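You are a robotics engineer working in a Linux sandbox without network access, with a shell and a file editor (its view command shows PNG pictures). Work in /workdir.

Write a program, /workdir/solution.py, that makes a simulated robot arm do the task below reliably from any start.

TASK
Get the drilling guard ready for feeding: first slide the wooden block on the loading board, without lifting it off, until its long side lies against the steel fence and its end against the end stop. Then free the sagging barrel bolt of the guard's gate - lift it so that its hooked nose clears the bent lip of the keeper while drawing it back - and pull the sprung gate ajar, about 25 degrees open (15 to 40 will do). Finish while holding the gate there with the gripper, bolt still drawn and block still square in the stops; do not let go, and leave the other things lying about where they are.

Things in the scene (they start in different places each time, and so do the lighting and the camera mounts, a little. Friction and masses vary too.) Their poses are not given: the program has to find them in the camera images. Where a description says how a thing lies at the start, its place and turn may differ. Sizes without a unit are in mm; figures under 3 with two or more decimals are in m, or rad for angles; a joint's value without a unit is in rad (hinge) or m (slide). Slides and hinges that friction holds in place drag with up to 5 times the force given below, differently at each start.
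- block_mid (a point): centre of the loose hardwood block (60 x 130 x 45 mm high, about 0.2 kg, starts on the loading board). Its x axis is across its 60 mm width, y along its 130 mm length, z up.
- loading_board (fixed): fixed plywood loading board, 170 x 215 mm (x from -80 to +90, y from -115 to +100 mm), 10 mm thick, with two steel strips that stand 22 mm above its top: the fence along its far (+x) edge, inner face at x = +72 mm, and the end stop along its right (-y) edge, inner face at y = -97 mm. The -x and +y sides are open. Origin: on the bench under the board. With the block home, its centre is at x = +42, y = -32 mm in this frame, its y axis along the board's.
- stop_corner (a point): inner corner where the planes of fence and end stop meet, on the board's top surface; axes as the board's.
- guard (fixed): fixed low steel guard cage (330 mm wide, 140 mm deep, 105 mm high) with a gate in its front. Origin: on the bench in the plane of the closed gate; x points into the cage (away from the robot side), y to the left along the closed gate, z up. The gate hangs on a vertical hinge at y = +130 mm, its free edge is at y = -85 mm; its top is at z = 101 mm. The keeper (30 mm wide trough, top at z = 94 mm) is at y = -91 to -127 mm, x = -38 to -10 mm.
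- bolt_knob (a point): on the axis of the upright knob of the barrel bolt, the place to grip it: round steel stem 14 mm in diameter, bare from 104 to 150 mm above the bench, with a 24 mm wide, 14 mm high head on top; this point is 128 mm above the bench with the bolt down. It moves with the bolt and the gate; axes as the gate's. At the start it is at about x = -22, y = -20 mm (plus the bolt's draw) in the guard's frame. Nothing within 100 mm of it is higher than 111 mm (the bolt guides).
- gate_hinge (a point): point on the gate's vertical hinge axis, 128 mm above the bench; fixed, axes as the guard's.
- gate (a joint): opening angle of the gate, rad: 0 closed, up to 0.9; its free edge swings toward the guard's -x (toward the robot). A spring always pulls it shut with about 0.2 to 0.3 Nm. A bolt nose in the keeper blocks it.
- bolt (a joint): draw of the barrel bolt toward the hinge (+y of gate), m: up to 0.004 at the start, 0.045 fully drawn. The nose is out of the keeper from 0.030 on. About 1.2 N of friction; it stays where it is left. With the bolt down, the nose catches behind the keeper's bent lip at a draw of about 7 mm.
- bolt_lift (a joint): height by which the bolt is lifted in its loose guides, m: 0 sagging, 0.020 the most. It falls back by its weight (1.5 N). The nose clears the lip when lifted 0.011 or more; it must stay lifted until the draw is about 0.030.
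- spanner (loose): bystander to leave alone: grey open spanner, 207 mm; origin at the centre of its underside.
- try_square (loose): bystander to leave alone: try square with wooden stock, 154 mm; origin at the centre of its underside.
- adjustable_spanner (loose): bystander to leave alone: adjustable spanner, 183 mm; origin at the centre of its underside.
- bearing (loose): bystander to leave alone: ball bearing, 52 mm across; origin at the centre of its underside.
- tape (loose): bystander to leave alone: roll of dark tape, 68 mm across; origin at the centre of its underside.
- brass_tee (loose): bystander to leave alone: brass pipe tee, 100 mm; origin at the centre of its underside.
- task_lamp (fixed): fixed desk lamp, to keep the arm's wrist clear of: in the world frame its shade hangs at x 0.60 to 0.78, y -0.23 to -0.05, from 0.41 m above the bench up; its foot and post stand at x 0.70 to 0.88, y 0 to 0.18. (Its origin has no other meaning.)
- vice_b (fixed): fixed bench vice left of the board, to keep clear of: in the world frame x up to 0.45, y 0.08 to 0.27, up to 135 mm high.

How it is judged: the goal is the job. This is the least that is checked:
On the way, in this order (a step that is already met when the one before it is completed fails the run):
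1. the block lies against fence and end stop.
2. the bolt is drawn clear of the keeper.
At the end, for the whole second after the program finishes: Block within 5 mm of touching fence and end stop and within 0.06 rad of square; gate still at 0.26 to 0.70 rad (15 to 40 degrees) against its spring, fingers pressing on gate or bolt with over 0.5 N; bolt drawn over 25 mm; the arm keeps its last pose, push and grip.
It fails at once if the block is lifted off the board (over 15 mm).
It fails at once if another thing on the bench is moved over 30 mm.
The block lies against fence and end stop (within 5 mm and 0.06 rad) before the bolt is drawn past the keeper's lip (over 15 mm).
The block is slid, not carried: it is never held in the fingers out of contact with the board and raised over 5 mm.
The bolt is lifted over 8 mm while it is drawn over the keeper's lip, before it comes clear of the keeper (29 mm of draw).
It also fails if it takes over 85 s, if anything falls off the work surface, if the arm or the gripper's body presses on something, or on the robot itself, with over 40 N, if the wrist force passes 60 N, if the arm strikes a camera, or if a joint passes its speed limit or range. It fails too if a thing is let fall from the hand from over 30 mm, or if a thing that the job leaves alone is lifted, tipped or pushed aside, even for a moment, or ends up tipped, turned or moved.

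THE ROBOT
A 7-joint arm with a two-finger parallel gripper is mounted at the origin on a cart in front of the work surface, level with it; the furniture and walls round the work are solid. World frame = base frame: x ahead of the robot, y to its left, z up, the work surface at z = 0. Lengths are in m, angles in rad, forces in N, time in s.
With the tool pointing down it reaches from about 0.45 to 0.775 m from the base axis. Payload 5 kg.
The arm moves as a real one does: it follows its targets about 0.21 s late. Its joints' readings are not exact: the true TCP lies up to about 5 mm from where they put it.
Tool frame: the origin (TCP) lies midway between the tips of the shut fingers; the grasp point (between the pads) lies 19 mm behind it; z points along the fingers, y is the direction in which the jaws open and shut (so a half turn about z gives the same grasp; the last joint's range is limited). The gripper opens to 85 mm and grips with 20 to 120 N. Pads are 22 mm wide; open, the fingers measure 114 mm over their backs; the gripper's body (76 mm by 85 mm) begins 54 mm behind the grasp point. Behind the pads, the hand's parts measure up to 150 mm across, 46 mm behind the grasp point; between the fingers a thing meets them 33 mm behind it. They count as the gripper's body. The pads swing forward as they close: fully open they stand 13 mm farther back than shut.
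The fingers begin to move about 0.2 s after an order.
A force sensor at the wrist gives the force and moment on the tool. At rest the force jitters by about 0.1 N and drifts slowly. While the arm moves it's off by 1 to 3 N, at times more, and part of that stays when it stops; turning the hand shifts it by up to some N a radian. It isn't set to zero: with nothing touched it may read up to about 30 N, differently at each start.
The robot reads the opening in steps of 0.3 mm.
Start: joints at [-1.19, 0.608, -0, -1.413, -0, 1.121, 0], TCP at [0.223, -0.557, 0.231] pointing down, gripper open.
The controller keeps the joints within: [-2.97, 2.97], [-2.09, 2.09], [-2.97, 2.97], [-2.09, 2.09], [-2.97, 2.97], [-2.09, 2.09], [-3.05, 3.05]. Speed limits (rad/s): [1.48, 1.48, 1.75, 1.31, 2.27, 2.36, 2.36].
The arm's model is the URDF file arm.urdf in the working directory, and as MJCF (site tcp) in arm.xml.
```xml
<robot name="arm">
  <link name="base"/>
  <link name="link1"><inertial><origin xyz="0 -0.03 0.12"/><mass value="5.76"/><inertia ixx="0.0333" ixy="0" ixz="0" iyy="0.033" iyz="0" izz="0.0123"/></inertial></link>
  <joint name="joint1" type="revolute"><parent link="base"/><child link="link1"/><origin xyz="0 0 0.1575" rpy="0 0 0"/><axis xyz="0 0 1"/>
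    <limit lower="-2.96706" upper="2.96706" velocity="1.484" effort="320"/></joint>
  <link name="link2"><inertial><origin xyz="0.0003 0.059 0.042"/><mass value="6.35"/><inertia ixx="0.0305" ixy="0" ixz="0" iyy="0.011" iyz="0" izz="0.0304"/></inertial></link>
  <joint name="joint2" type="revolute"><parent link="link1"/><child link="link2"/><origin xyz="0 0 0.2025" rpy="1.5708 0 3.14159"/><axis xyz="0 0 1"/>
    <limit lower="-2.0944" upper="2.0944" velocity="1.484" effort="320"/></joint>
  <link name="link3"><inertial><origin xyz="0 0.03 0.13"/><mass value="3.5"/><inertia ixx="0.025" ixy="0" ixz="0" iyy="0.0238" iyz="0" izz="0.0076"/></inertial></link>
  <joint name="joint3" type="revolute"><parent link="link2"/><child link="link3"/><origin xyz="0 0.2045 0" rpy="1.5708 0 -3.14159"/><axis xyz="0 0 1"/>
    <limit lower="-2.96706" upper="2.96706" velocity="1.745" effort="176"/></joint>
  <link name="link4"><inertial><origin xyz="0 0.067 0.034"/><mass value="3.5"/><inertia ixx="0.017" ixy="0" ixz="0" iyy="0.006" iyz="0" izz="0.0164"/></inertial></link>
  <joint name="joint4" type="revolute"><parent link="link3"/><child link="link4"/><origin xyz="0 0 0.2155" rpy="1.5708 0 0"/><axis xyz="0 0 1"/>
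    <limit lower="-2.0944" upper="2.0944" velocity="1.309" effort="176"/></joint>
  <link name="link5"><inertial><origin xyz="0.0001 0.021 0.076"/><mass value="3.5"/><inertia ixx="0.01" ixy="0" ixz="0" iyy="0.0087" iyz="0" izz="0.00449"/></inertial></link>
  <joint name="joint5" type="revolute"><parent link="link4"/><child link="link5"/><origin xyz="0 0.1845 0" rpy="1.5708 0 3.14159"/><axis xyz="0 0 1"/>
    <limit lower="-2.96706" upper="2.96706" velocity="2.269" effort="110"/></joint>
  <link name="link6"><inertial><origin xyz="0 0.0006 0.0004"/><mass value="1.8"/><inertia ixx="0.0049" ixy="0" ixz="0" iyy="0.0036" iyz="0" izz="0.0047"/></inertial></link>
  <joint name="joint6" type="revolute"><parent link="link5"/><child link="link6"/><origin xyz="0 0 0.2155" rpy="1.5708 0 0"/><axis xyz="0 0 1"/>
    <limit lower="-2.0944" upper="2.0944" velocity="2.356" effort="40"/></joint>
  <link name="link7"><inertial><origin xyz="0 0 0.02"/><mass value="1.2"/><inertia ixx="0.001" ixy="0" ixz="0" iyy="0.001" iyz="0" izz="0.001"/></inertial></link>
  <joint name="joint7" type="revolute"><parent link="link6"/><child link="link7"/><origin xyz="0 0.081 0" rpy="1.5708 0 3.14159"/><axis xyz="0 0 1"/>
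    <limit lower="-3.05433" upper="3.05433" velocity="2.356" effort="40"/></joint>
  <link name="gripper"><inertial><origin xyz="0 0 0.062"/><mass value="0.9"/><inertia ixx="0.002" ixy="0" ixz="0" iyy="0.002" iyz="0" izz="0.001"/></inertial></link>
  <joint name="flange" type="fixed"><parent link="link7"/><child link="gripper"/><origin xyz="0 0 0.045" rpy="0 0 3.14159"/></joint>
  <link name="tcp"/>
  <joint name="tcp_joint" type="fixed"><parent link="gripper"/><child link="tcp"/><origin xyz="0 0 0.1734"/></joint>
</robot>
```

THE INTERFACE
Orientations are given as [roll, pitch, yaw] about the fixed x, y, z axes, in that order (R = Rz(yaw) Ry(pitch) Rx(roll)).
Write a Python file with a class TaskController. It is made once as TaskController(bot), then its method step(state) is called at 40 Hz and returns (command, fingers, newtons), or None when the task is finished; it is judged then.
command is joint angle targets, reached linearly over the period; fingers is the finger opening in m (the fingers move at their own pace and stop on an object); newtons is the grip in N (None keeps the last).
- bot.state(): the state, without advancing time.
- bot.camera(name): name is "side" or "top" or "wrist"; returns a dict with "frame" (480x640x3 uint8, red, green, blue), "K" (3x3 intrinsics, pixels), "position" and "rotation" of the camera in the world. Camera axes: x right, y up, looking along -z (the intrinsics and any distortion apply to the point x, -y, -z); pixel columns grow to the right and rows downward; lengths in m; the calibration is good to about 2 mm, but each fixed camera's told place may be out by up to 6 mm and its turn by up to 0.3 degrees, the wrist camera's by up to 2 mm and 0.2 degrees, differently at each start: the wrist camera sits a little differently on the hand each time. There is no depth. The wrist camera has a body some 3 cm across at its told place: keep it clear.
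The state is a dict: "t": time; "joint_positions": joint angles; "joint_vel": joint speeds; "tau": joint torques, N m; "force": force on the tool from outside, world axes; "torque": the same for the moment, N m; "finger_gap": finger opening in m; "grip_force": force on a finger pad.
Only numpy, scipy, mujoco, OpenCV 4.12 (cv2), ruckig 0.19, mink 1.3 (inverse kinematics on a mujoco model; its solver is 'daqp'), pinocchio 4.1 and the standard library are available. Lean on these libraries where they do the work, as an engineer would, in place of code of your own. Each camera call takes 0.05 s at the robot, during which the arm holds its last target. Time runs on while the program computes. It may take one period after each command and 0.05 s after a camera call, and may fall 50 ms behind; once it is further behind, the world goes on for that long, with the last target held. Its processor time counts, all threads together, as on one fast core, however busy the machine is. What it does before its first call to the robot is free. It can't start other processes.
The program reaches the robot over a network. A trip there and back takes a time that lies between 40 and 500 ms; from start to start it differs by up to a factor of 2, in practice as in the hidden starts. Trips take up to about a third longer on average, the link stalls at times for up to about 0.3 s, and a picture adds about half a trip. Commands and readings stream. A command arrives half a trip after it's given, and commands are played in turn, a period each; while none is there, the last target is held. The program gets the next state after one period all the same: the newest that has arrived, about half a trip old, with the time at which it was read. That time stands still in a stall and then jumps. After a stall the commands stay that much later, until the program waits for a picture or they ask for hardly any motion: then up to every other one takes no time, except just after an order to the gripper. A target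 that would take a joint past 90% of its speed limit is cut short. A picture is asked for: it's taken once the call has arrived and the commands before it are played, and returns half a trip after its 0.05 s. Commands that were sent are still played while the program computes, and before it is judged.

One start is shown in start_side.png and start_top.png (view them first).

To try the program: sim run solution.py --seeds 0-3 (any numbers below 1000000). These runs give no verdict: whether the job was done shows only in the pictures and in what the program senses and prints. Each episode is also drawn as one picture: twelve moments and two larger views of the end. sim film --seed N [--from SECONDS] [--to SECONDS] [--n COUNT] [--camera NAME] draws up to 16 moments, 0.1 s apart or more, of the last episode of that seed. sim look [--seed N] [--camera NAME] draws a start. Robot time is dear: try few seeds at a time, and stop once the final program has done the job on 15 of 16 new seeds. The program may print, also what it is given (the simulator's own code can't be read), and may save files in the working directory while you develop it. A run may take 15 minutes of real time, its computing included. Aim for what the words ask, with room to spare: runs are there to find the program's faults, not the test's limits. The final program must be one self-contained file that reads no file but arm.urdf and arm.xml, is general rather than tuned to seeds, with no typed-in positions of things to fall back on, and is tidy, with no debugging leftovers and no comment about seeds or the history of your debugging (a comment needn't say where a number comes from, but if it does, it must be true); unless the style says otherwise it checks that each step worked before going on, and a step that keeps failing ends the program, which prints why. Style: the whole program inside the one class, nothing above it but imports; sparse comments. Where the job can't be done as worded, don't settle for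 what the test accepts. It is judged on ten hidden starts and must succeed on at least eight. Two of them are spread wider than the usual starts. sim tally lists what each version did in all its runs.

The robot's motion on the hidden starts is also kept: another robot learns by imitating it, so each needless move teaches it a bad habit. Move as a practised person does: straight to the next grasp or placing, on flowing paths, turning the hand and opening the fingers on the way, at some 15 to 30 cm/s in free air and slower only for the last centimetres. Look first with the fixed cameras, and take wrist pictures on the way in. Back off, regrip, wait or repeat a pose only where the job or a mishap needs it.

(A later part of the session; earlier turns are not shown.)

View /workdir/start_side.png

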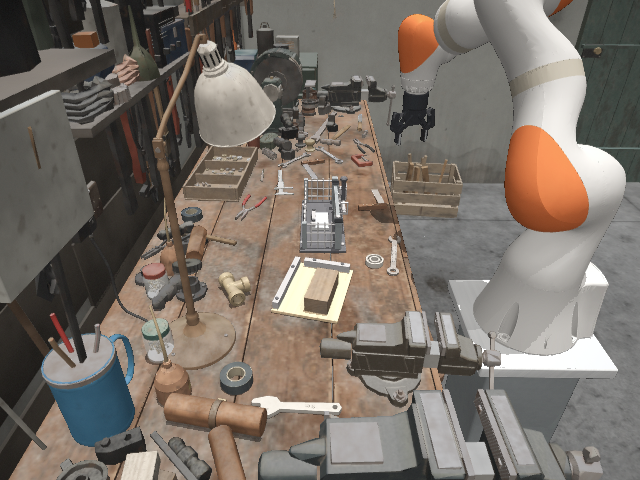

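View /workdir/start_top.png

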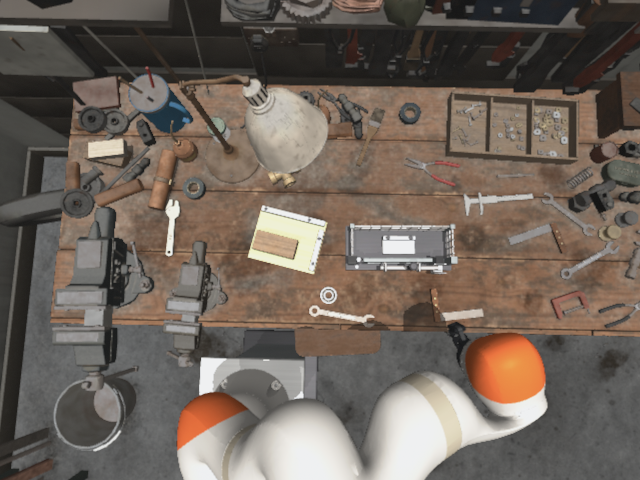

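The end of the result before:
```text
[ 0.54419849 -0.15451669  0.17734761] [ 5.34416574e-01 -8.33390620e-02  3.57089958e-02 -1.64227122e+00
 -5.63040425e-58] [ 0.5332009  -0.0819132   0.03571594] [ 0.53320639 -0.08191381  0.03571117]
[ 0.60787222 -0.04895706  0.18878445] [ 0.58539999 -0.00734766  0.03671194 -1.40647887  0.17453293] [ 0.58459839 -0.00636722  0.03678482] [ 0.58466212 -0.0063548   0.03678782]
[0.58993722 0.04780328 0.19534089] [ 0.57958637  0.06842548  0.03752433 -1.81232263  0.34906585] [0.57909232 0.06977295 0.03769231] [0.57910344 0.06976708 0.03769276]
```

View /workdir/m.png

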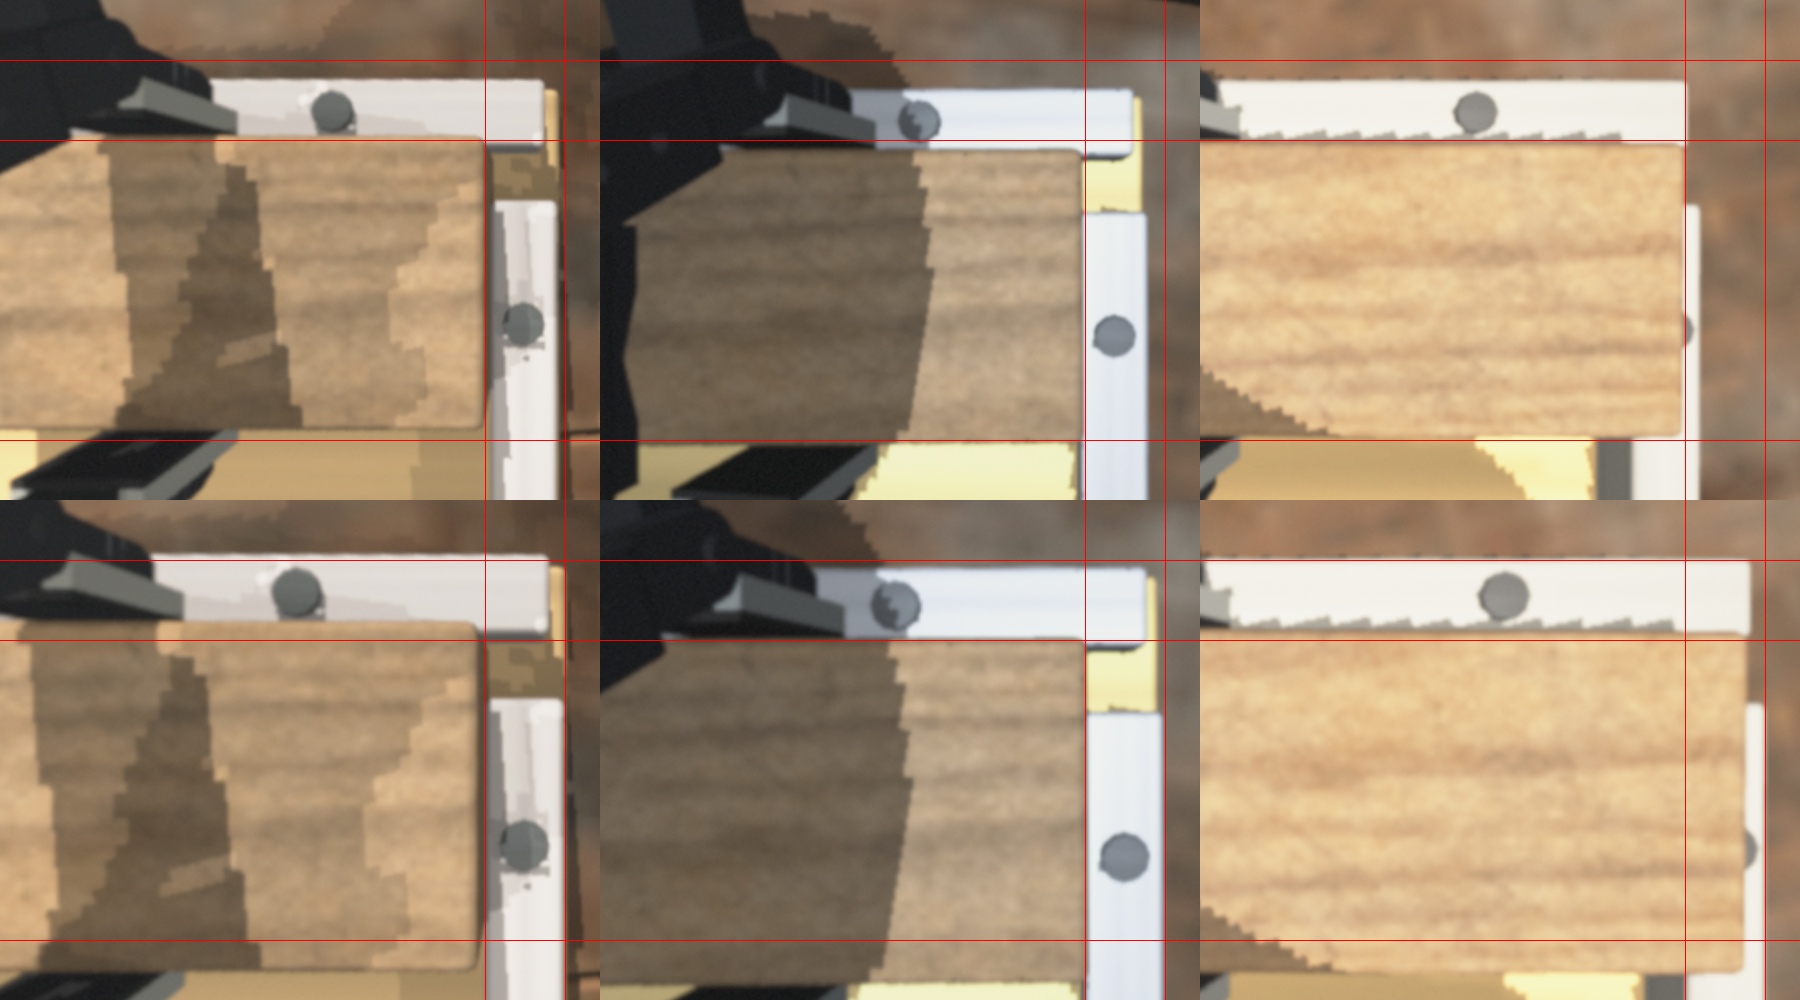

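```bash
cd /workdir; PYTHONPATH=dev python3 - <<'E'
from ed import *
rep("np.r_[miss[found], 0.5","np.r_[np.arctan(miss[found]), 0.5")
between("            fit = least_squares","        return pose, share","""            fit = least_squares(misfit, np.r_[pose, 0, 0, 0], x_scale=np.r_[slack, 5, 5, 5], max_nfev=12)
            pose, share = fit.x[:4], np.sum(np.abs(fit.fun[:-7]) < np.arctan(1.3)) / len(edges)
""")
between("    def board_edges","    def guard_edges",'''    def board_edges(self, eye):
        return np.vstack([
            self.face(-80, 90, -115, 100, self.BOARD_TOP, self.YELLOW, 1, "FL", eye, 0.0),
            self.face(72, 88, -108, 96, self.STRIP_TOP, self.BRIGHT, 1, "FB"),
            self.face(-70, 58, -113, -97, self.STRIP_TOP, self.BRIGHT, 1, "RL")])

    def stop_edges(self, eye):
        """The edges of fence and end stop that the seated block leaves in view."""
        return np.vstack([
            self.face(72, 88, -108, 10, self.STRIP_TOP, self.BRIGHT, 1, "B"),
            self.face(-40, 58, -113, -97, self.STRIP_TOP, self.BRIGHT, 1, "R"),
            self.face(-40, 5, -113, -97, self.STRIP_TOP, self.BRIGHT, 1, "L")])

    def block_edges(self, eye):
        return self.face(-30, 30, -65, 65, self.BLOCK_TOP, self.YELLOW, -1, "FRBL", eye, self.BOARD_TOP)

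    def seated_block_edges(self, eye):
        top = (-29.4, 29.4, -64.6, 64.6, self.BLOCK_TOP)  # its edges are rounded
        return np.vstack([self.face(*top, self.YELLOW, -1, "F", eye, self.BOARD_TOP),
                          self.face(*top, self.GREY, -1, "RB", eye, self.STRIP_TOP)])

''')
rep("        board, share = self.refine(pic, self.loaded_board_edges, board, slack)","        board = self.search(pic, self.stop_edges, board, (0.003, 0.003, 0), 0.001, 1.2)\n        board, share = self.refine(pic, self.stop_edges, board, slack)")
rep("np.array([0.003, 0.003, 1e-5, 0.03])","np.array([0.003, 0.003, 1e-5, 0.01])")
save()
E
cat > dev/t6.py <<'E'
from t1 import *
np.set_printoptions(precision=2,suppress=True,linewidth=200)
for fn in sorted(glob.glob('data/r_*')):
    D=pickle.load(open(fn,'rb'));P=D['pics'];F=D['fits']
    if P[0][0]!='wrist':continue
    sh=[]
    def r(*a):
        x=T.refine(t,*a);sh.append(x[1]);return x
    t.refine=r
    def use(i):t.bot.c=P[i][1];t.state=P[i][2];t.pose=P[i][3]
    t.camera_offset=0;use(0);t.centre_wrist_camera();use(1);b,t.guard,k=t.survey();g0=t.guard;b0=b
    use(2);t0=time.process_time();b,k=t.locate_block(b,k);t1=time.process_time()-t0
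    use(3);t0=time.process_time();b2,k,ok=t.locate_released_block(b,t.place(b,t.HOME+[.001,-.001,0,0]));t2=time.process_time()-t0
    use(4);t0=time.process_time();t.locate_guard();t3=time.process_time()-t0
    print(fn[7:],'%.1f'%(t.camera_offset*1e3),'d',t.relative(b,b2)*1e3,'gap',(t.relative(b2,k)-t.HOME)*1e3,np.array(sh),(b-b0)*1e3,(t.guard-g0)*1e3,np.array([t1,t2,t3]))
E
python3 dev/t6.py
```

```text
39833_5723.pkl 1.6 d [ 0.17  0.1  -0.    0.44] gap [ 0.34 -0.23  0.   -5.36] [0.94 0.99 0.97 0.94 1.   1.   1.   0.95 0.86] [ 6.88  5.18  1.23 -8.46] [ 5.03  3.64 -0.93 -6.89] [0.04 0.03 0.03]
41308_2193.pkl 0.0 d [ 0.92  0.37 -0.   -3.76] gap [-0.03  0.25  0.    3.  ] [0.89 0.99 0.95 1.   1.   1.   0.97 0.92 0.87] [-1.57  8.26  2.15 -3.84] [ 0.93  5.8   0.5  -1.9 ] [0.04 0.03 0.03]
41912_6936.pkl 0.6 d [ 0.18 -0.06 -0.   -0.69] gap [-0.29  0.29  0.   -3.8 ] [0.94 0.89 0.92 1.   0.97 1.   1.   0.91 0.86] [ 4.38  1.75 -0.6  -7.76] [ 4.51 -1.2  -1.82 -5.71] [0.05 0.03 0.03]
64443_9087.pkl 0.1 d [ 0.22 -0.2  -0.    0.04] gap [-0.07  0.36  0.   -1.59] [1.   0.97 0.89 1.   1.   1.   1.   0.89 0.84] [  2.17  10.06   1.45 -12.97] [ 1.96  9.3  -0.04 -4.67] [0.04 0.03 0.03]
67881_7401.pkl -1.0 d [ 0.69 -0.38 -0.   -4.92] gap [ 0.12 -0.   -0.   -1.04] [0.94 0.95 0.92 0.9  0.92 0.79 1.   1.   0.77] [-8.84  4.99  0.35 -5.16] [-7.26  3.   -1.24 -3.78] [0.04 0.03 0.03]
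```

```bash
cd /workdir; PYTHONPATH=dev python3 - <<'E'
from ed import *
between("            grasp = self.hand_on_knob(draw","    def pull_gate",'''            grasp, lifted = self.hand_on_knob(0.0025), self.hand_on_knob(0.0025, self.LIFT)
            descent = self.follow([self.backed(grasp, 0.06), grasp], 0.18)
            if (yield from self.guarded(descent, 15)) and (yield from self.clamp(0.024)):
                if (yield from self.guarded(self.follow([lifted], 0.06), 20)):
                    if (yield from self.guarded(self.follow([self.hand_on_knob(self.DRAW, self.LIFT)], 0.06), 20)):
                        return self.check_knob_held()
                    yield from self.follow([lifted], 0.04)
                yield from self.follow([grasp], 0.04)
            yield from self.release(self.KNOB_OPEN)
            yield from self.follow([self.backed(self.pose, 0.045)], 0.15)
        raise self.Failure("the bolt does not come free")

    def check_knob_held(self):
        if not self.holds(0.024):
            raise self.Failure("the knob slipped out of the fingers")

''')
rep("""        yield
        if not self.holds(0.024):
            raise self.Failure("the knob slipped out of the fingers")
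        if abs""","""        yield
        self.check_knob_held()
        if abs""")
rep("0.024)","self.KNOB_WIDTH)");rep("self.clamp(0.060)","self.clamp(self.BLOCK_WIDTH)")
rep("    HOME = np","    BLOCK_WIDTH, KNOB_WIDTH = 0.060, 0.024\n    HOME = np")
save()
s=open('dev/off.py').read()
s=s.replace("    def seated(s,*a):return True\n","""    def centre_wrist_camera(s):pass
    def locate_released_block(s,a,b):return a,s.place(a,s.HOME),True
    def gate_angle(s):return s.AJAR
    def holds(s,w):return True
    def load(s):return np.array([-9.,9,6]) if s.fingers==0 and np.linalg.norm(s.pose[:2]-s.hand_on(s.place(s.a[:4],s.HOME),s.g)[:2])<.001 else np.zeros(3)
""").replace("def locate_knob","def locate_guard").replace("t.sensed.","cfg.").replace("for i,a in","""import mink;cfg=mink.Configuration(mujoco.MjModel.from_xml_path('arm.xml'))
if len(sys.argv)>1:
    rng=np.random.default_rng(0);m=A.mean(0);A=m+(A[rng.integers(0,80,150)]-m)*1.3;A[:,8:12]=A[rng.integers(0,150,150),8:12]
for i,a in""").replace("r=t.step(st)","st=dict(st,t=st['t']+.025);r=t.step(st)")
open('dev/off.py','w').write(s)
E
python3 dev/off.py > o1; grep -c . o1; awk '/Giv/ || /clr -/ || !/err 0.0000/ || /v 0.[89]/|| /v [1-9]/' o1; echo WIDE; python3 dev/off.py w| awk '/Giv/ || /clr -/ || !/err 0.0000/|| /v 0.[89]/|| /v [1-9]/'
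mkdir -p looks2; for s in $(seq 100 179); do f=$(sim look --seed $s --camera top | awk '{print $2}'); mv $f looks2/t$((s-100)).png; done
sed 's/looks\//looks2\//; s/tops.pkl/tops2.pkl/' dev/reg.py > dev/reg2.py; python3 dev/reg2.py
sed 's/tops.pkl/tops2.pkl/; s/poses.npy/poses2.npy/; s/t.bot.c=c;t0=/t.bot.c=c;sh=[];t.refine=lambda *a:(sh.append(T.refine(t,*a)),sh[-1])[1];t0=/; s/dt=time.process_time()-t0/dt=time.process_time()-t0;r=sh/' dev/t1.py > dev/t1b.py; python3 dev/t1b.py
```

View /workdir/m.png

```text
80
18 [ 0.554 -0.071] [0.349 0.015] clr -0.003@341 v 0.72 j7 q4 2.03 q6 1.12 q7 2.14 err 0.0000 q6min 0.54 T 14.6 cpu 0.021
23 [ 0.558 -0.063] [0.349 0.   ] clr -0.006@355 v 0.71 j7 q4 2.06 q6 1.12 q7 2.29 err 0.0000 q6min 0.55 T 15.0 cpu 0.021
28 [ 0.557 -0.048] [ 0.349 -0.015] clr -0.005@349 v 0.73 j7 q4 2.07 q6 1.12 q7 2.12 err 0.0000 q6min 0.52 T 15.0 cpu 0.021
47 [ 0.55  -0.073] [0.349 0.015] clr -0.005@339 v 0.71 j7 q4 1.98 q6 1.23 q7 2.10 err 0.0000 q6min 0.58 T 14.6 cpu 0.021
51 [0.567 0.058] [0.    0.015] clr -0.002@356 v 0.61 j4 q4 2.02 q6 1.12 q7 1.77 err 0.0000 q6min 0.68 T 15.0 cpu 0.021
79 [0.534 0.083] [0.349 0.03 ] clr -0.001@173 v 0.67 j7 q4 2.01 q6 1.17 q7 2.43 err 0.0000 q6min 0.73 T 15.2 cpu 0.014
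WIDE
10 [0.587 0.086] [ 0.   -0.03] clr -0.017@365 v 0.60 j4 q4 1.98 q6 1.12 q7 1.79 err 0.0000 q6min 0.69 T 15.2 cpu 0.020
37 [ 0.576 -0.071] [0.349 0.   ] clr -0.018@360 v 0.71 j7 q4 2.03 q6 1.12 q7 2.32 err 0.0000 q6min 0.57 T 15.1 cpu 0.020
47 [0.587 0.086] [ 0.   -0.03] clr -0.017@372 v 0.60 j4 q4 1.98 q6 1.12 q7 2.27 err 0.0000 q6min 0.69 T 15.4 cpu 0.020
65 [ 0.569 -0.05 ] [ 0.349 -0.015] clr -0.012@345 v 0.73 j7 q4 1.99 q6 1.18 q7 2.22 err 0.0000 q6min 0.56 T 14.8 cpu 0.021
66 [0.56  0.055] [0. 0.] clr -0.002@396 v 0.63 j7 q4 2.09 q6 1.12 q7 1.59 err 0.0006 q6min 0.66 T 14.8 cpu 0.021
79 [ 0.574 -0.051] [ 0.349 -0.03 ] clr -0.017@360 v 0.73 j7 q4 2.04 q6 1.12 q7 2.55 err 0.0000 q6min 0.53 T 15.2 cpu 0.021
85 [ 0.565 -0.083] [0.349 0.015] clr -0.018@339 v 0.71 j7 q4 1.97 q6 1.26 q7 2.10 err 0.0000 q6min 0.62 T 14.6 cpu 0.021
93 [ 0.57  -0.081] [0.349 0.   ] clr -0.031@132 v 0.73 j7 q4 2.09 q6 1.12 q7 2.38 err 0.0045 q6min 0.51 T 14.8 cpu 0.021
99 [ 0.552 -0.039] [0.175 0.03 ] clr -0.002@344 v 0.69 j4 q4 1.98 q6 1.29 q7 2.21 err 0.0000 q6min 0.62 T 14.7 cpu 0.021
107 [0.562 0.022] [0.175 0.   ] clr -0.003@365 v 0.70 j7 q4 1.94 q6 1.30 q7 2.43 err 0.0000 q6min 0.64 T 15.5 cpu 0.020
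117 [ 0.57  -0.081] [0.349 0.   ] clr -0.017@390 v 0.73 j7 q4 2.09 q6 1.12 q7 2.10 err 0.0045 q6min 0.51 T 14.9 cpu 0.021
119 [0.562 0.022] [0.175 0.   ] clr -0.003@362 v 0.70 j7 q4 1.94 q6 1.30 q7 2.06 err 0.0000 q6min 0.64 T 15.4 cpu 0.021
Giving up: cannot reach [ 0.363 -0.099  0.043]
 103
127 [0.56  0.055] [ 0.    -0.015] clr -0.010@373 v 0.63 j7 q4 2.08 q6 1.12 q7 1.62 err 0.0000 q6min 0.60 T 15.2 cpu 0.022
129 [ 0.576 -0.071] [0.349 0.   ] clr -0.018@366 v 0.71 j7 q4 2.03 q6 1.12 q7 2.29 err 0.0000 q6min 0.57 T 15.2 cpu 0.021
[ 0.419 -0.12  -0.    -0.242  0.397 -0.481 -0.    -0.591 -0.034 -0.014 -0.    -0.513  0.465 -0.156 -0.    -0.242  0.899  0.807  0.404  0.537]
[ 0.596  0.064  0.     0.242  0.589 -0.309  0.     0.491  0.017  0.022  0.     0.382  0.636  0.036  0.     0.242  1.     0.969  1.     0.649]
[ 0.495 -0.055  0.     0.011  0.505 -0.414 -0.    -0.108 -0.007  0.002 -0.    -0.002  0.539 -0.084  0.     0.011  0.986  0.921  1.     0.597]
[11 21 28 32 51 54 56 59 63 75] [[0.926 0.93  0.981]
 [0.899 0.934 0.846]
 [0.926 0.842 1.   ]
 [0.959 0.947 0.538]
 [0.946 0.807 0.404]
 [0.98  0.838 1.   ]
 [0.986 0.908 0.788]
 [0.986 0.816 1.   ]
 [0.986 0.956 0.635]
 [0.912 0.939 1.   ]]
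[[ 0.591 -0.045]
 [ 0.585 -0.081]
 [ 0.582  0.005]
 [ 0.596 -0.098]
 [ 0.592  0.006]
 [ 0.585 -0.078]
 [ 0.576 -0.114]
 [ 0.636 -0.153]
 [ 0.571 -0.105]
 [ 0.572 -0.023]
 [ 0.581 -0.032]
 [ 0.594 -0.01 ]
 [ 0.574 -0.147]
 [ 0.599  0.036]
 [ 0.575 -0.129]
 [ 0.574  0.014]
 [ 0.576 -0.105]
 [ 0.58  -0.122]
 [ 0.58   0.025]
 [ 0.582 -0.115]]
```

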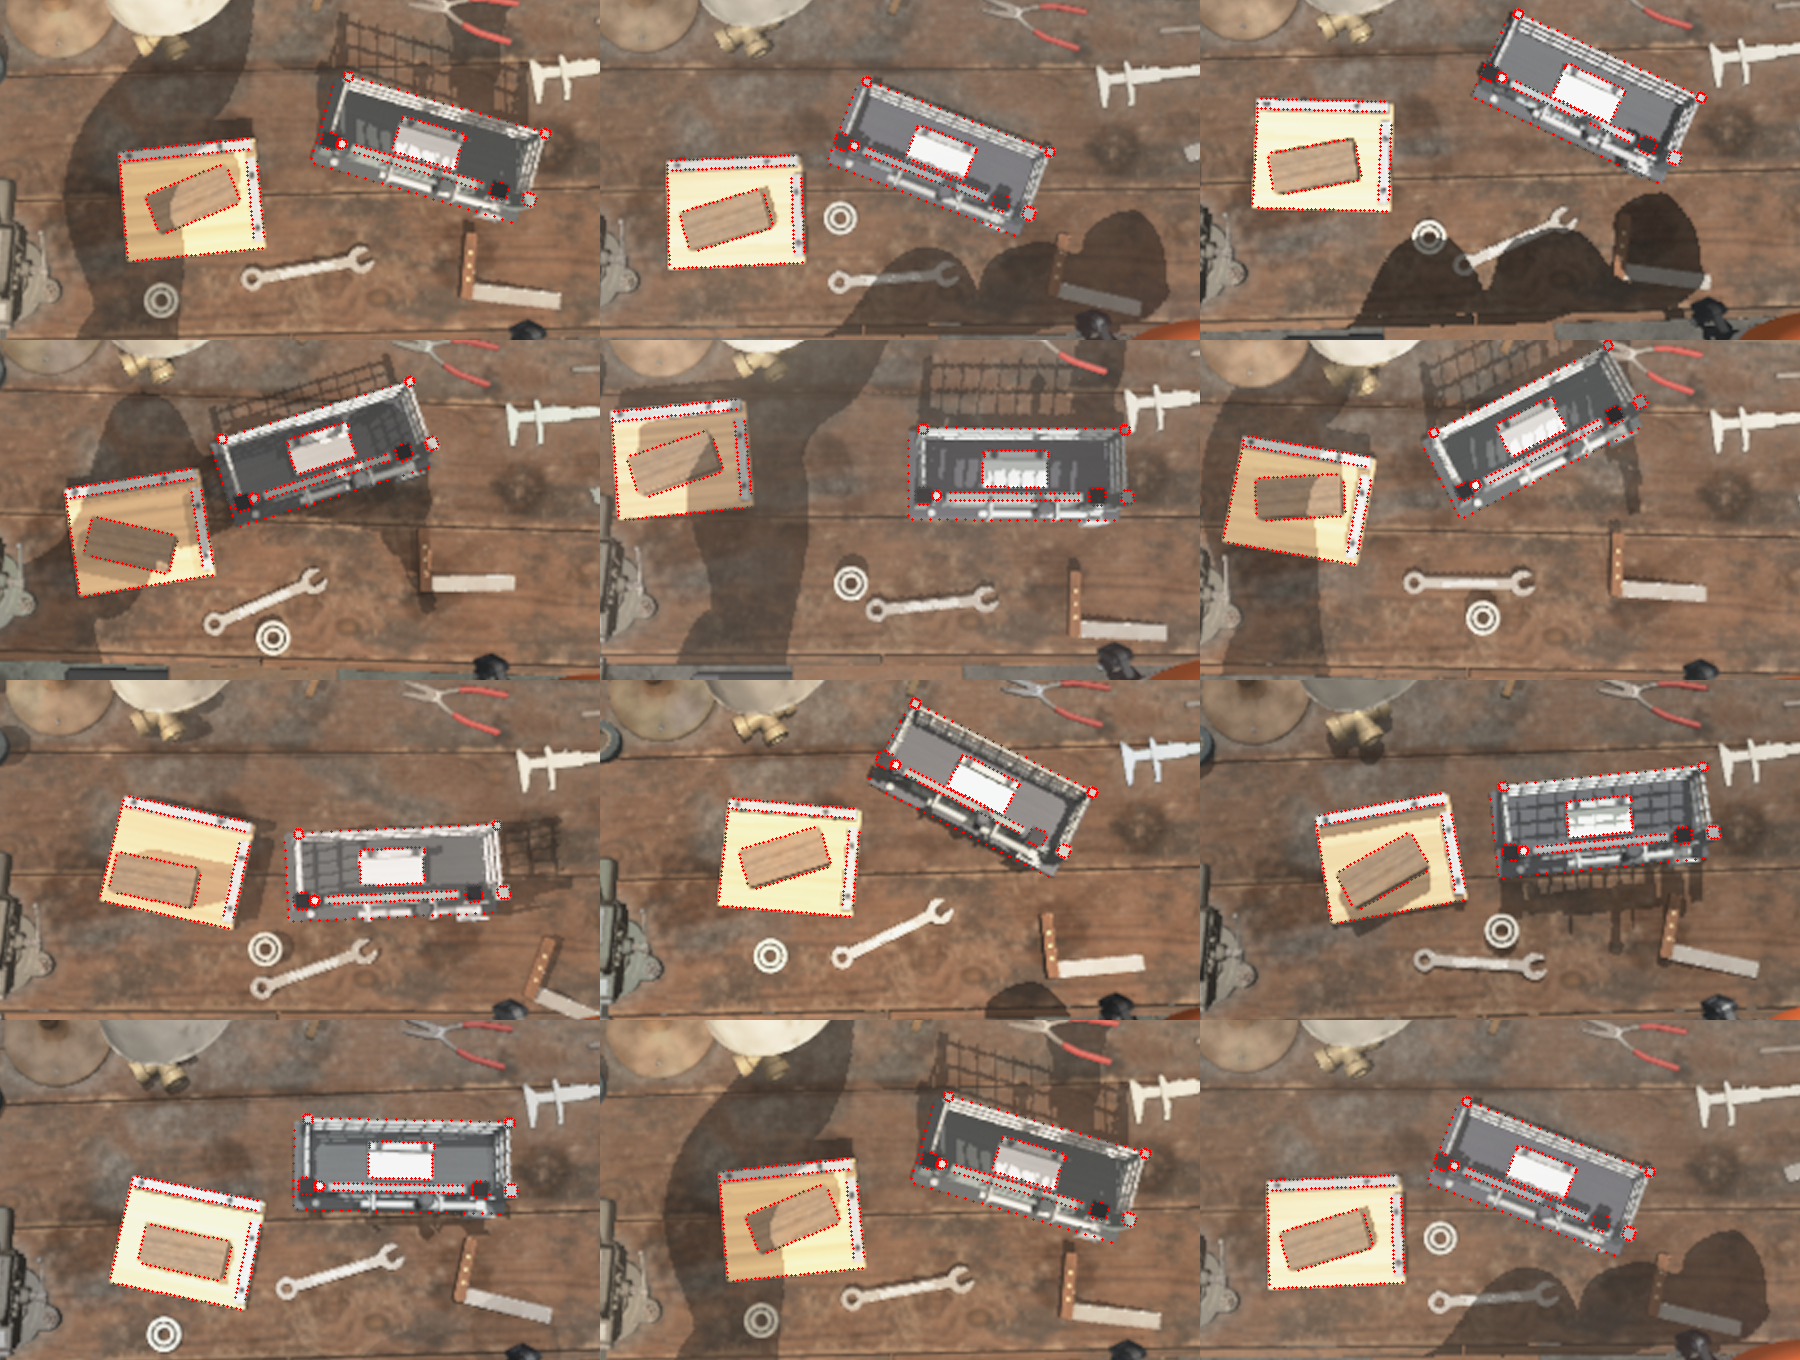

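```bash
cd /workdir; PYTHONPATH=dev python3 - <<'E'
from ed import *
between("        leave = [self","        route = self.clearest","""        first, second = (self.pose + share * (goal - self.pose) for share in (0.2, 0.65))
        first[2], second[2] = (first[2] + goal[2]) / 2, max(second[2], goal[2])
        raised = self.backed(self.pose, 0.045)

        def bowed(out, up, late):
            leave = [raised] if self.pose[2] < 0.1 else []
            if leave and up < 0:
                leave.append(raised + [out, 0, 0, 0, 0])
            return [*leave, first + [out, 0, up, 0, 0], second + [late * out, 0, max(up, 0), 0, 0], goal]

        bows = itertools.product((0, 0.04, -0.04, 0.08, -0.08, -0.12, -0.16, -0.2), (0, 0.04, -0.03, 0.08), (1, 0.5))
        routes = (bowed(*b) for b in sorted(bows, key=lambda b: abs(b[0]) + abs(b[1])))
""")
rep("[0, 10, -10, 20, 30]","[0, 10, -10, 20, 30, -20]")
rep("steps.max(axis=1) > 0.08","steps.max(axis=1) > 0.06")
save()
s=open('dev/off.py').read()
s=s.replace("    k=np.argmin(","""    h=t.place(a[:4],t.HOME);X=P[:t.n];X=X[np.argmin(np.linalg.norm(X[:,:2]-t.hand_on(h,t.g)[:2],axis=1)+X[:,2]):]
    tip=X[:,:3]+t.attitude(X).apply([.011 if t.g[0]<0 else -.011,-.0425,-.013]);loc=t.turn(tip-h[:3],-h[3]);m=(abs(loc[:,0])<.03)&(abs(loc[:,1])<.065)
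    if m.any() and loc[m,2].min()<.062:print('Giv low',loc[m,2].min())
    k=np.argmin(""")
open('dev/off.py','w').write(s)
E
python3 dev/off.py | awk '/Giv/ || /clr -/ || !/err 0.0000/ || /v 0.[89]/|| /v [1-9]/'; echo WIDE; python3 dev/off.py w| awk '/Giv/ || /clr -/ || !/err 0.0000/|| /v 0.[89]/|| /v [1-9]/'; python3 -c "
import numpy as np;A=np.load('data/poses2.npy');print(100+A[:,12].argmax(),100+A[:,0].argmin(),100+A[:,4].argmin(),100+A[:,7].argmax(),100+A[:,11].argmin())"
```

```text
WIDE
10 [0.587 0.086] [ 0.   -0.03] clr -0.002@362 v 0.61 j4 q4 2.06 q6 1.12 q7 1.79 err 0.0000 q6min 0.64 T 15.4 cpu 0.022
47 [0.587 0.086] [ 0.   -0.03] clr -0.002@369 v 0.61 j4 q4 2.06 q6 1.12 q7 2.27 err 0.0000 q6min 0.64 T 15.6 cpu 0.020
65 [ 0.569 -0.05 ] [ 0.349 -0.015] clr -0.005@326 v 0.74 j7 q4 2.08 q6 1.18 q7 2.22 err 0.0000 q6min 0.53 T 15.0 cpu 0.020
85 [ 0.565 -0.083] [-0.349 -0.03 ] clr -0.005@127 v 0.58 j7 q4 1.85 q6 1.26 q7 1.22 err 0.0000 q6min 0.83 T 13.3 cpu 0.015
121 [ 0.406 -0.108] [-0.349 -0.03 ] clr -0.014@131 v 0.69 j7 q4 2.09 q6 1.18 q7 1.05 err 0.0036 q6min 0.61 T 13.7 cpu 0.015
127 [0.56  0.055] [ 0.    -0.015] clr -0.006@163 v 0.63 j7 q4 2.05 q6 1.12 q7 1.62 err 0.0000 q6min 0.60 T 15.2 cpu 0.022
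130 115 172 154 144
```

```bash
cd /workdir; cat solution.py dev/wrap.txt > dev_sol.py; for s in 130 151 115; do sim run dev_sol.py --seeds $s; done;  python3 dev/ov.py $(ls -tr data/r_*|tail -3); sim film --seed 130 --from 4 --to 12 --n 12
```

View /workdir/m.png

```text
seed 130: ran (15.62 s, 0.52 s of it while the program computed)
  peaks (forces smoothed over 0.04 s; joint_speed as a share of its limit): {'wrist_N': 24.72, 'joint_speed': 0.42}
  printed:
    Block 5.2 mm from the fence, -0.6 mm from the end stop, -0.008 rad off square.
    Block 6.5 mm from the fence, -0.4 mm from the end stop, -0.005 rad off square.
    Block 6.6 mm from the fence, -0.3 mm from the end stop, -0.006 rad off square.
    Giving up: the block does not come to lie in the stops
    off -0.0014052831535189647 tilt -0.3490658503988659
    data/r_49084_4097.pkl
    0 pad_edges [ 0.2217 -0.5575  0.2313 -1.19  ] 0.94
    2 board_edges [ 0.6014 -0.1227  0.     -0.048 ] 0.97
    2 block_edges [ 0.6043 -0.1261  0.     -0.0501] 0.94
    3 stop_edges [ 0.6016 -0.1211  0.     -0.0484] 0.72
    3 seated_block_edges [ 6.368e-01 -1.554e-01  3.000e-04 -5.640e-02] 0.88
    4 stop_edges [ 0.6016 -0.1213  0.     -0.0493] 0.68
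    4 seated_block_edges [ 6.356e-01 -1.554e-01  2.000e-04 -5.390e-02] 1.0
    5 stop_edges [ 0.6016 -0.1211  0.     -0.0478] 0.72
    5 seated_block_edges [ 6.354e-01 -1.551e-01  2.000e-04 -5.360e-02] 1.0
seed 130 drawn, picture: /workdir/pics/film_12_130.png
1 run
seed 151: ran (18.31 s, 0.54 s of it while the program computed)
  peaks (forces smoothed over 0.04 s; joint_speed as a share of its limit): {'wrist_N': 26.73, 'joint_speed': 0.59}
  printed:
    Block -0.2 mm from the fence, -0.3 mm from the end stop, -0.005 rad off square.
    Bolt drawn, gate held at 24.6 degrees.
    off 0.0013448298907536406 tilt -6.906746561526732e-43
    data/r_39357_8790.pkl
    0 pad_edges [ 0.2242 -0.5565  0.2313 -1.19  ] 1.0
    2 board_edges [0.5599 0.0619 0.0023 0.0891] 0.85
    2 block_edges [0.554  0.0598 0.0023 0.3298] 0.61
    3 stop_edges [0.5602 0.0618 0.0023 0.0901] 1.0
    3 seated_block_edges [0.6051 0.0334 0.0027 0.0854] 0.95
    4 guard_edges [ 4.948e-01 -4.703e-01  2.000e-04 -9.700e-03] 0.83
seed 151 drawn, picture: /workdir/pics/film_13_151.png
1 run
seed 115: ran (17.75 s, 0.49 s of it while the program computed)
  peaks (forces smoothed over 0.04 s; joint_speed as a share of its limit): {'wrist_N': 28.81, 'joint_speed': 0.56}
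  printed:
    Block 0.1 mm from the fence, 0.1 mm from the end stop, -0.001 rad off square.
    Bolt drawn, gate held at 24.6 degrees.
    off 0.0006512803906102069 tilt 1.0525356053830046e-43
    data/r_41589_7336.pkl
    0 pad_edges [ 0.2236 -0.5568  0.2313 -1.19  ] 1.0
    2 board_edges [ 0.4234 -0.1112 -0.0017  0.1514] 1.0
    2 block_edges [ 0.4052 -0.1257 -0.0017  0.1007] 1.0
    3 stop_edges [ 0.4235 -0.1109 -0.0017  0.1513] 1.0
    3 seated_block_edges [ 0.4698 -0.136  -0.001   0.1502] 0.95
    4 guard_edges [ 0.5281 -0.4486 -0.0028 -0.0767] 0.87
seed 115 drawn, picture: /workdir/pics/film_14_115.png
1 run
picture: /workdir/pics/part_0_130.png
```

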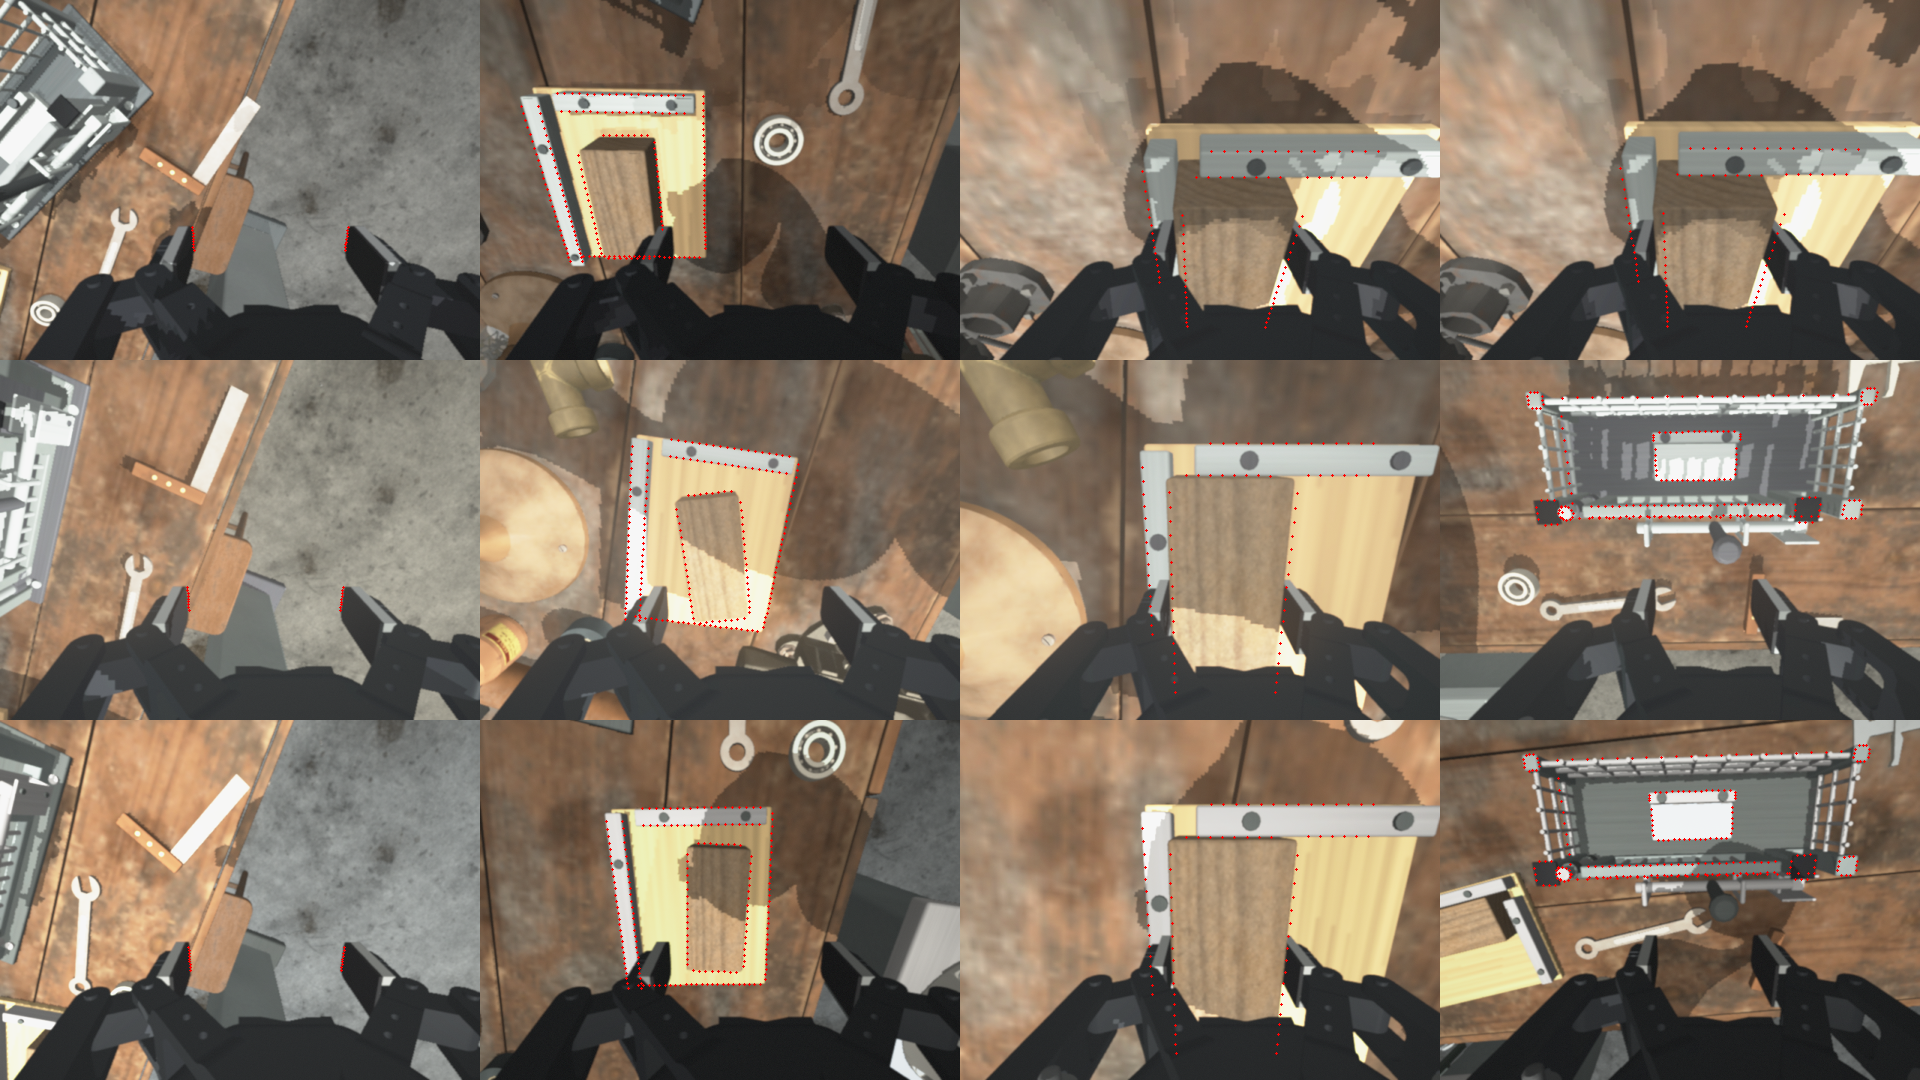

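```bash
cd /workdir; python3 dev/lg.py data/r_49084_4097.pkl 7 9 4; PYTHONPATH=dev python3 - <<'E'
from ed import *
rep("""            if self.state["finger_gap"] > 0.08:
                clear[:395, 275:445] = True""","""            if self.fingers == self.OPEN:
                clear[:345, 266:448] = clear[:395, 285:448] = True""")
rep("yield from self.hold(0.2)\n","yield from self.hold(0.35)\n")
save()
E
sed -i "s/^t=T.__new__(T);/t=T.__new__(T);t.fingers=.085;/" dev/t1.py
cat solution.py dev/wrap.txt > dev_sol.py; for s in 130 132; do sim run dev_sol.py --seeds $s; done;  python3 dev/ov.py $(ls -tr data/r_*|tail -2); sim film --seed 130 --from 4 --to 12.5 --n 12
```

View /workdir/m.png

```text
7.04 cmd   42.3  -62.3   38.0 |   41.2  -60.9   38.3 F  -2.6   3.6  10.0 gap 59.5 grip 21.9 ord 0
7.14 cmd   42.5  -62.5   38.0 |   41.6  -61.2   38.3 F  -2.5   3.3   9.6 gap 59.5 grip 21.8 ord 0
7.24 cmd   42.7  -62.7   38.0 |   41.8  -61.4   38.3 F  -3.8   4.4   9.7 gap 59.5 grip 21.8 ord 0
7.33 cmd   42.9  -62.9   38.0 |   41.8  -61.4   38.3 F  -5.8   5.4  10.6 gap 59.5 grip 21.8 ord 0
7.44 cmd   43.0  -63.1   38.0 |   41.9  -61.5   38.3 F  -8.4   6.6  11.9 gap 59.5 grip 21.9 ord 0
7.53 cmd   43.0  -63.3   38.0 |   41.9  -61.6   38.3 F -10.2   7.6  13.2 gap 59.5 grip 22.0 ord 0
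7.64 cmd   43.0  -63.3   38.0 |   42.0  -61.6   38.3 F -12.8   8.6  14.6 gap 59.5 grip 22.1 ord 85
7.73 cmd   43.0  -63.3   38.0 |   42.0  -61.7   38.3 F -14.6   9.5  15.6 gap 59.5 grip 22.2 ord 85
8.13 cmd   42.8  -63.2   38.0 |   43.0  -63.2   38.1 F  -0.2   0.0  -0.0 gap 85.0 grip 0.0 ord 85
8.23 cmd   41.2  -62.6   38.0 |   43.0  -63.2   38.0 F  -0.4  -0.1   0.1 gap 85.0 grip 0.0 ord 85
8.33 cmd   38.6  -61.7   38.0 |   43.0  -63.2   38.1 F  -0.4   0.1   0.2 gap 85.0 grip 0.0 ord 85
8.43 cmd   36.9  -61.1   38.0 |   42.9  -63.2   38.0 F  -0.1   0.1   0.1 gap 85.0 grip 0.0 ord 85
8.51 cmd   36.8  -61.0   38.0 |   42.4  -63.0   38.0 F   0.0   0.2   0.2 gap 85.0 grip 0.0 ord 85
8.61 cmd   36.8  -61.0   38.0 |   40.9  -62.5   38.0 F   0.1  -0.1   0.2 gap 85.0 grip 0.0 ord 0
8.72 cmd   36.8  -61.0   38.0 |   38.9  -61.8   38.0 F  -0.2  -0.0   0.0 gap 85.0 grip 0.0 ord 0
8.82 cmd   36.8  -61.0   38.0 |   37.7  -61.3   38.1 F  -0.7  -0.0  -0.0 gap 85.0 grip 0.0 ord 0
8.93 cmd   36.8  -61.0   38.0 |   37.1  -61.1   38.1 F   0.0  -0.0  -0.2 gap 84.6 grip 0.0 ord 0
seed 130: ran (17.18 s, 0.52 s of it while the program computed)
  peaks (forces smoothed over 0.04 s; joint_speed as a share of its limit): {'wrist_N': 24.77, 'joint_speed': 0.54}
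  printed:
    Block 0.3 mm from the fence, -0.1 mm from the end stop, 0.003 rad off square.
    Bolt drawn, gate held at 24.6 degrees.
    off -0.0014052831535189647 tilt -0.3490658503988659
    data/r_49084_4097.pkl
    0 pad_edges [ 0.2217 -0.5575  0.2313 -1.19  ] 0.94
    2 board_edges [ 0.6014 -0.1226 -0.     -0.0478] 0.97
    2 block_edges [ 0.6043 -0.1261 -0.     -0.0493] 0.94
    3 stop_edges [ 0.6018 -0.1212 -0.     -0.0509] 0.76
    3 seated_block_edges [ 6.418e-01 -1.554e-01  3.000e-04 -4.770e-02] 0.9
    4 guard_edges [ 0.4714 -0.4503 -0.0013 -0.4623] 0.85
seed 130 drawn, picture: /workdir/pics/film_15_130.png
1 run
seed 132: ran (16.92 s, 0.45 s of it while the program computed)
  peaks (forces smoothed over 0.04 s; joint_speed as a share of its limit): {'wrist_N': 35.69, 'joint_speed': 0.65}
  printed:
    Block 0.2 mm from the fence, 0.3 mm from the end stop, -0.001 rad off square.
    Bolt drawn, gate held at 24.1 degrees.
    off -0.0005558319113937845 tilt 5.0873840673191e-44
    data/r_54978_6793.pkl
    0 pad_edges [ 0.2225 -0.5572  0.2313 -1.19  ] 1.0
    2 board_edges [ 4.456e-01 -6.060e-02  4.000e-04  1.837e-01] 0.9
    2 block_edges [ 4.288e-01 -5.640e-02  4.000e-04 -1.950e-01] 0.86
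    3 stop_edges [ 4.448e-01 -6.090e-02  4.000e-04  1.844e-01] 1.0
    3 seated_block_edges [ 0.4917 -0.0845  0.0009  0.1834] 0.97
    4 guard_edges [ 5.413e-01 -3.671e-01 -5.000e-04  3.317e-01] 0.81
seed 132 drawn, picture: /workdir/pics/film_16_132.png
1 run
picture: /workdir/pics/part_1_130.png
```

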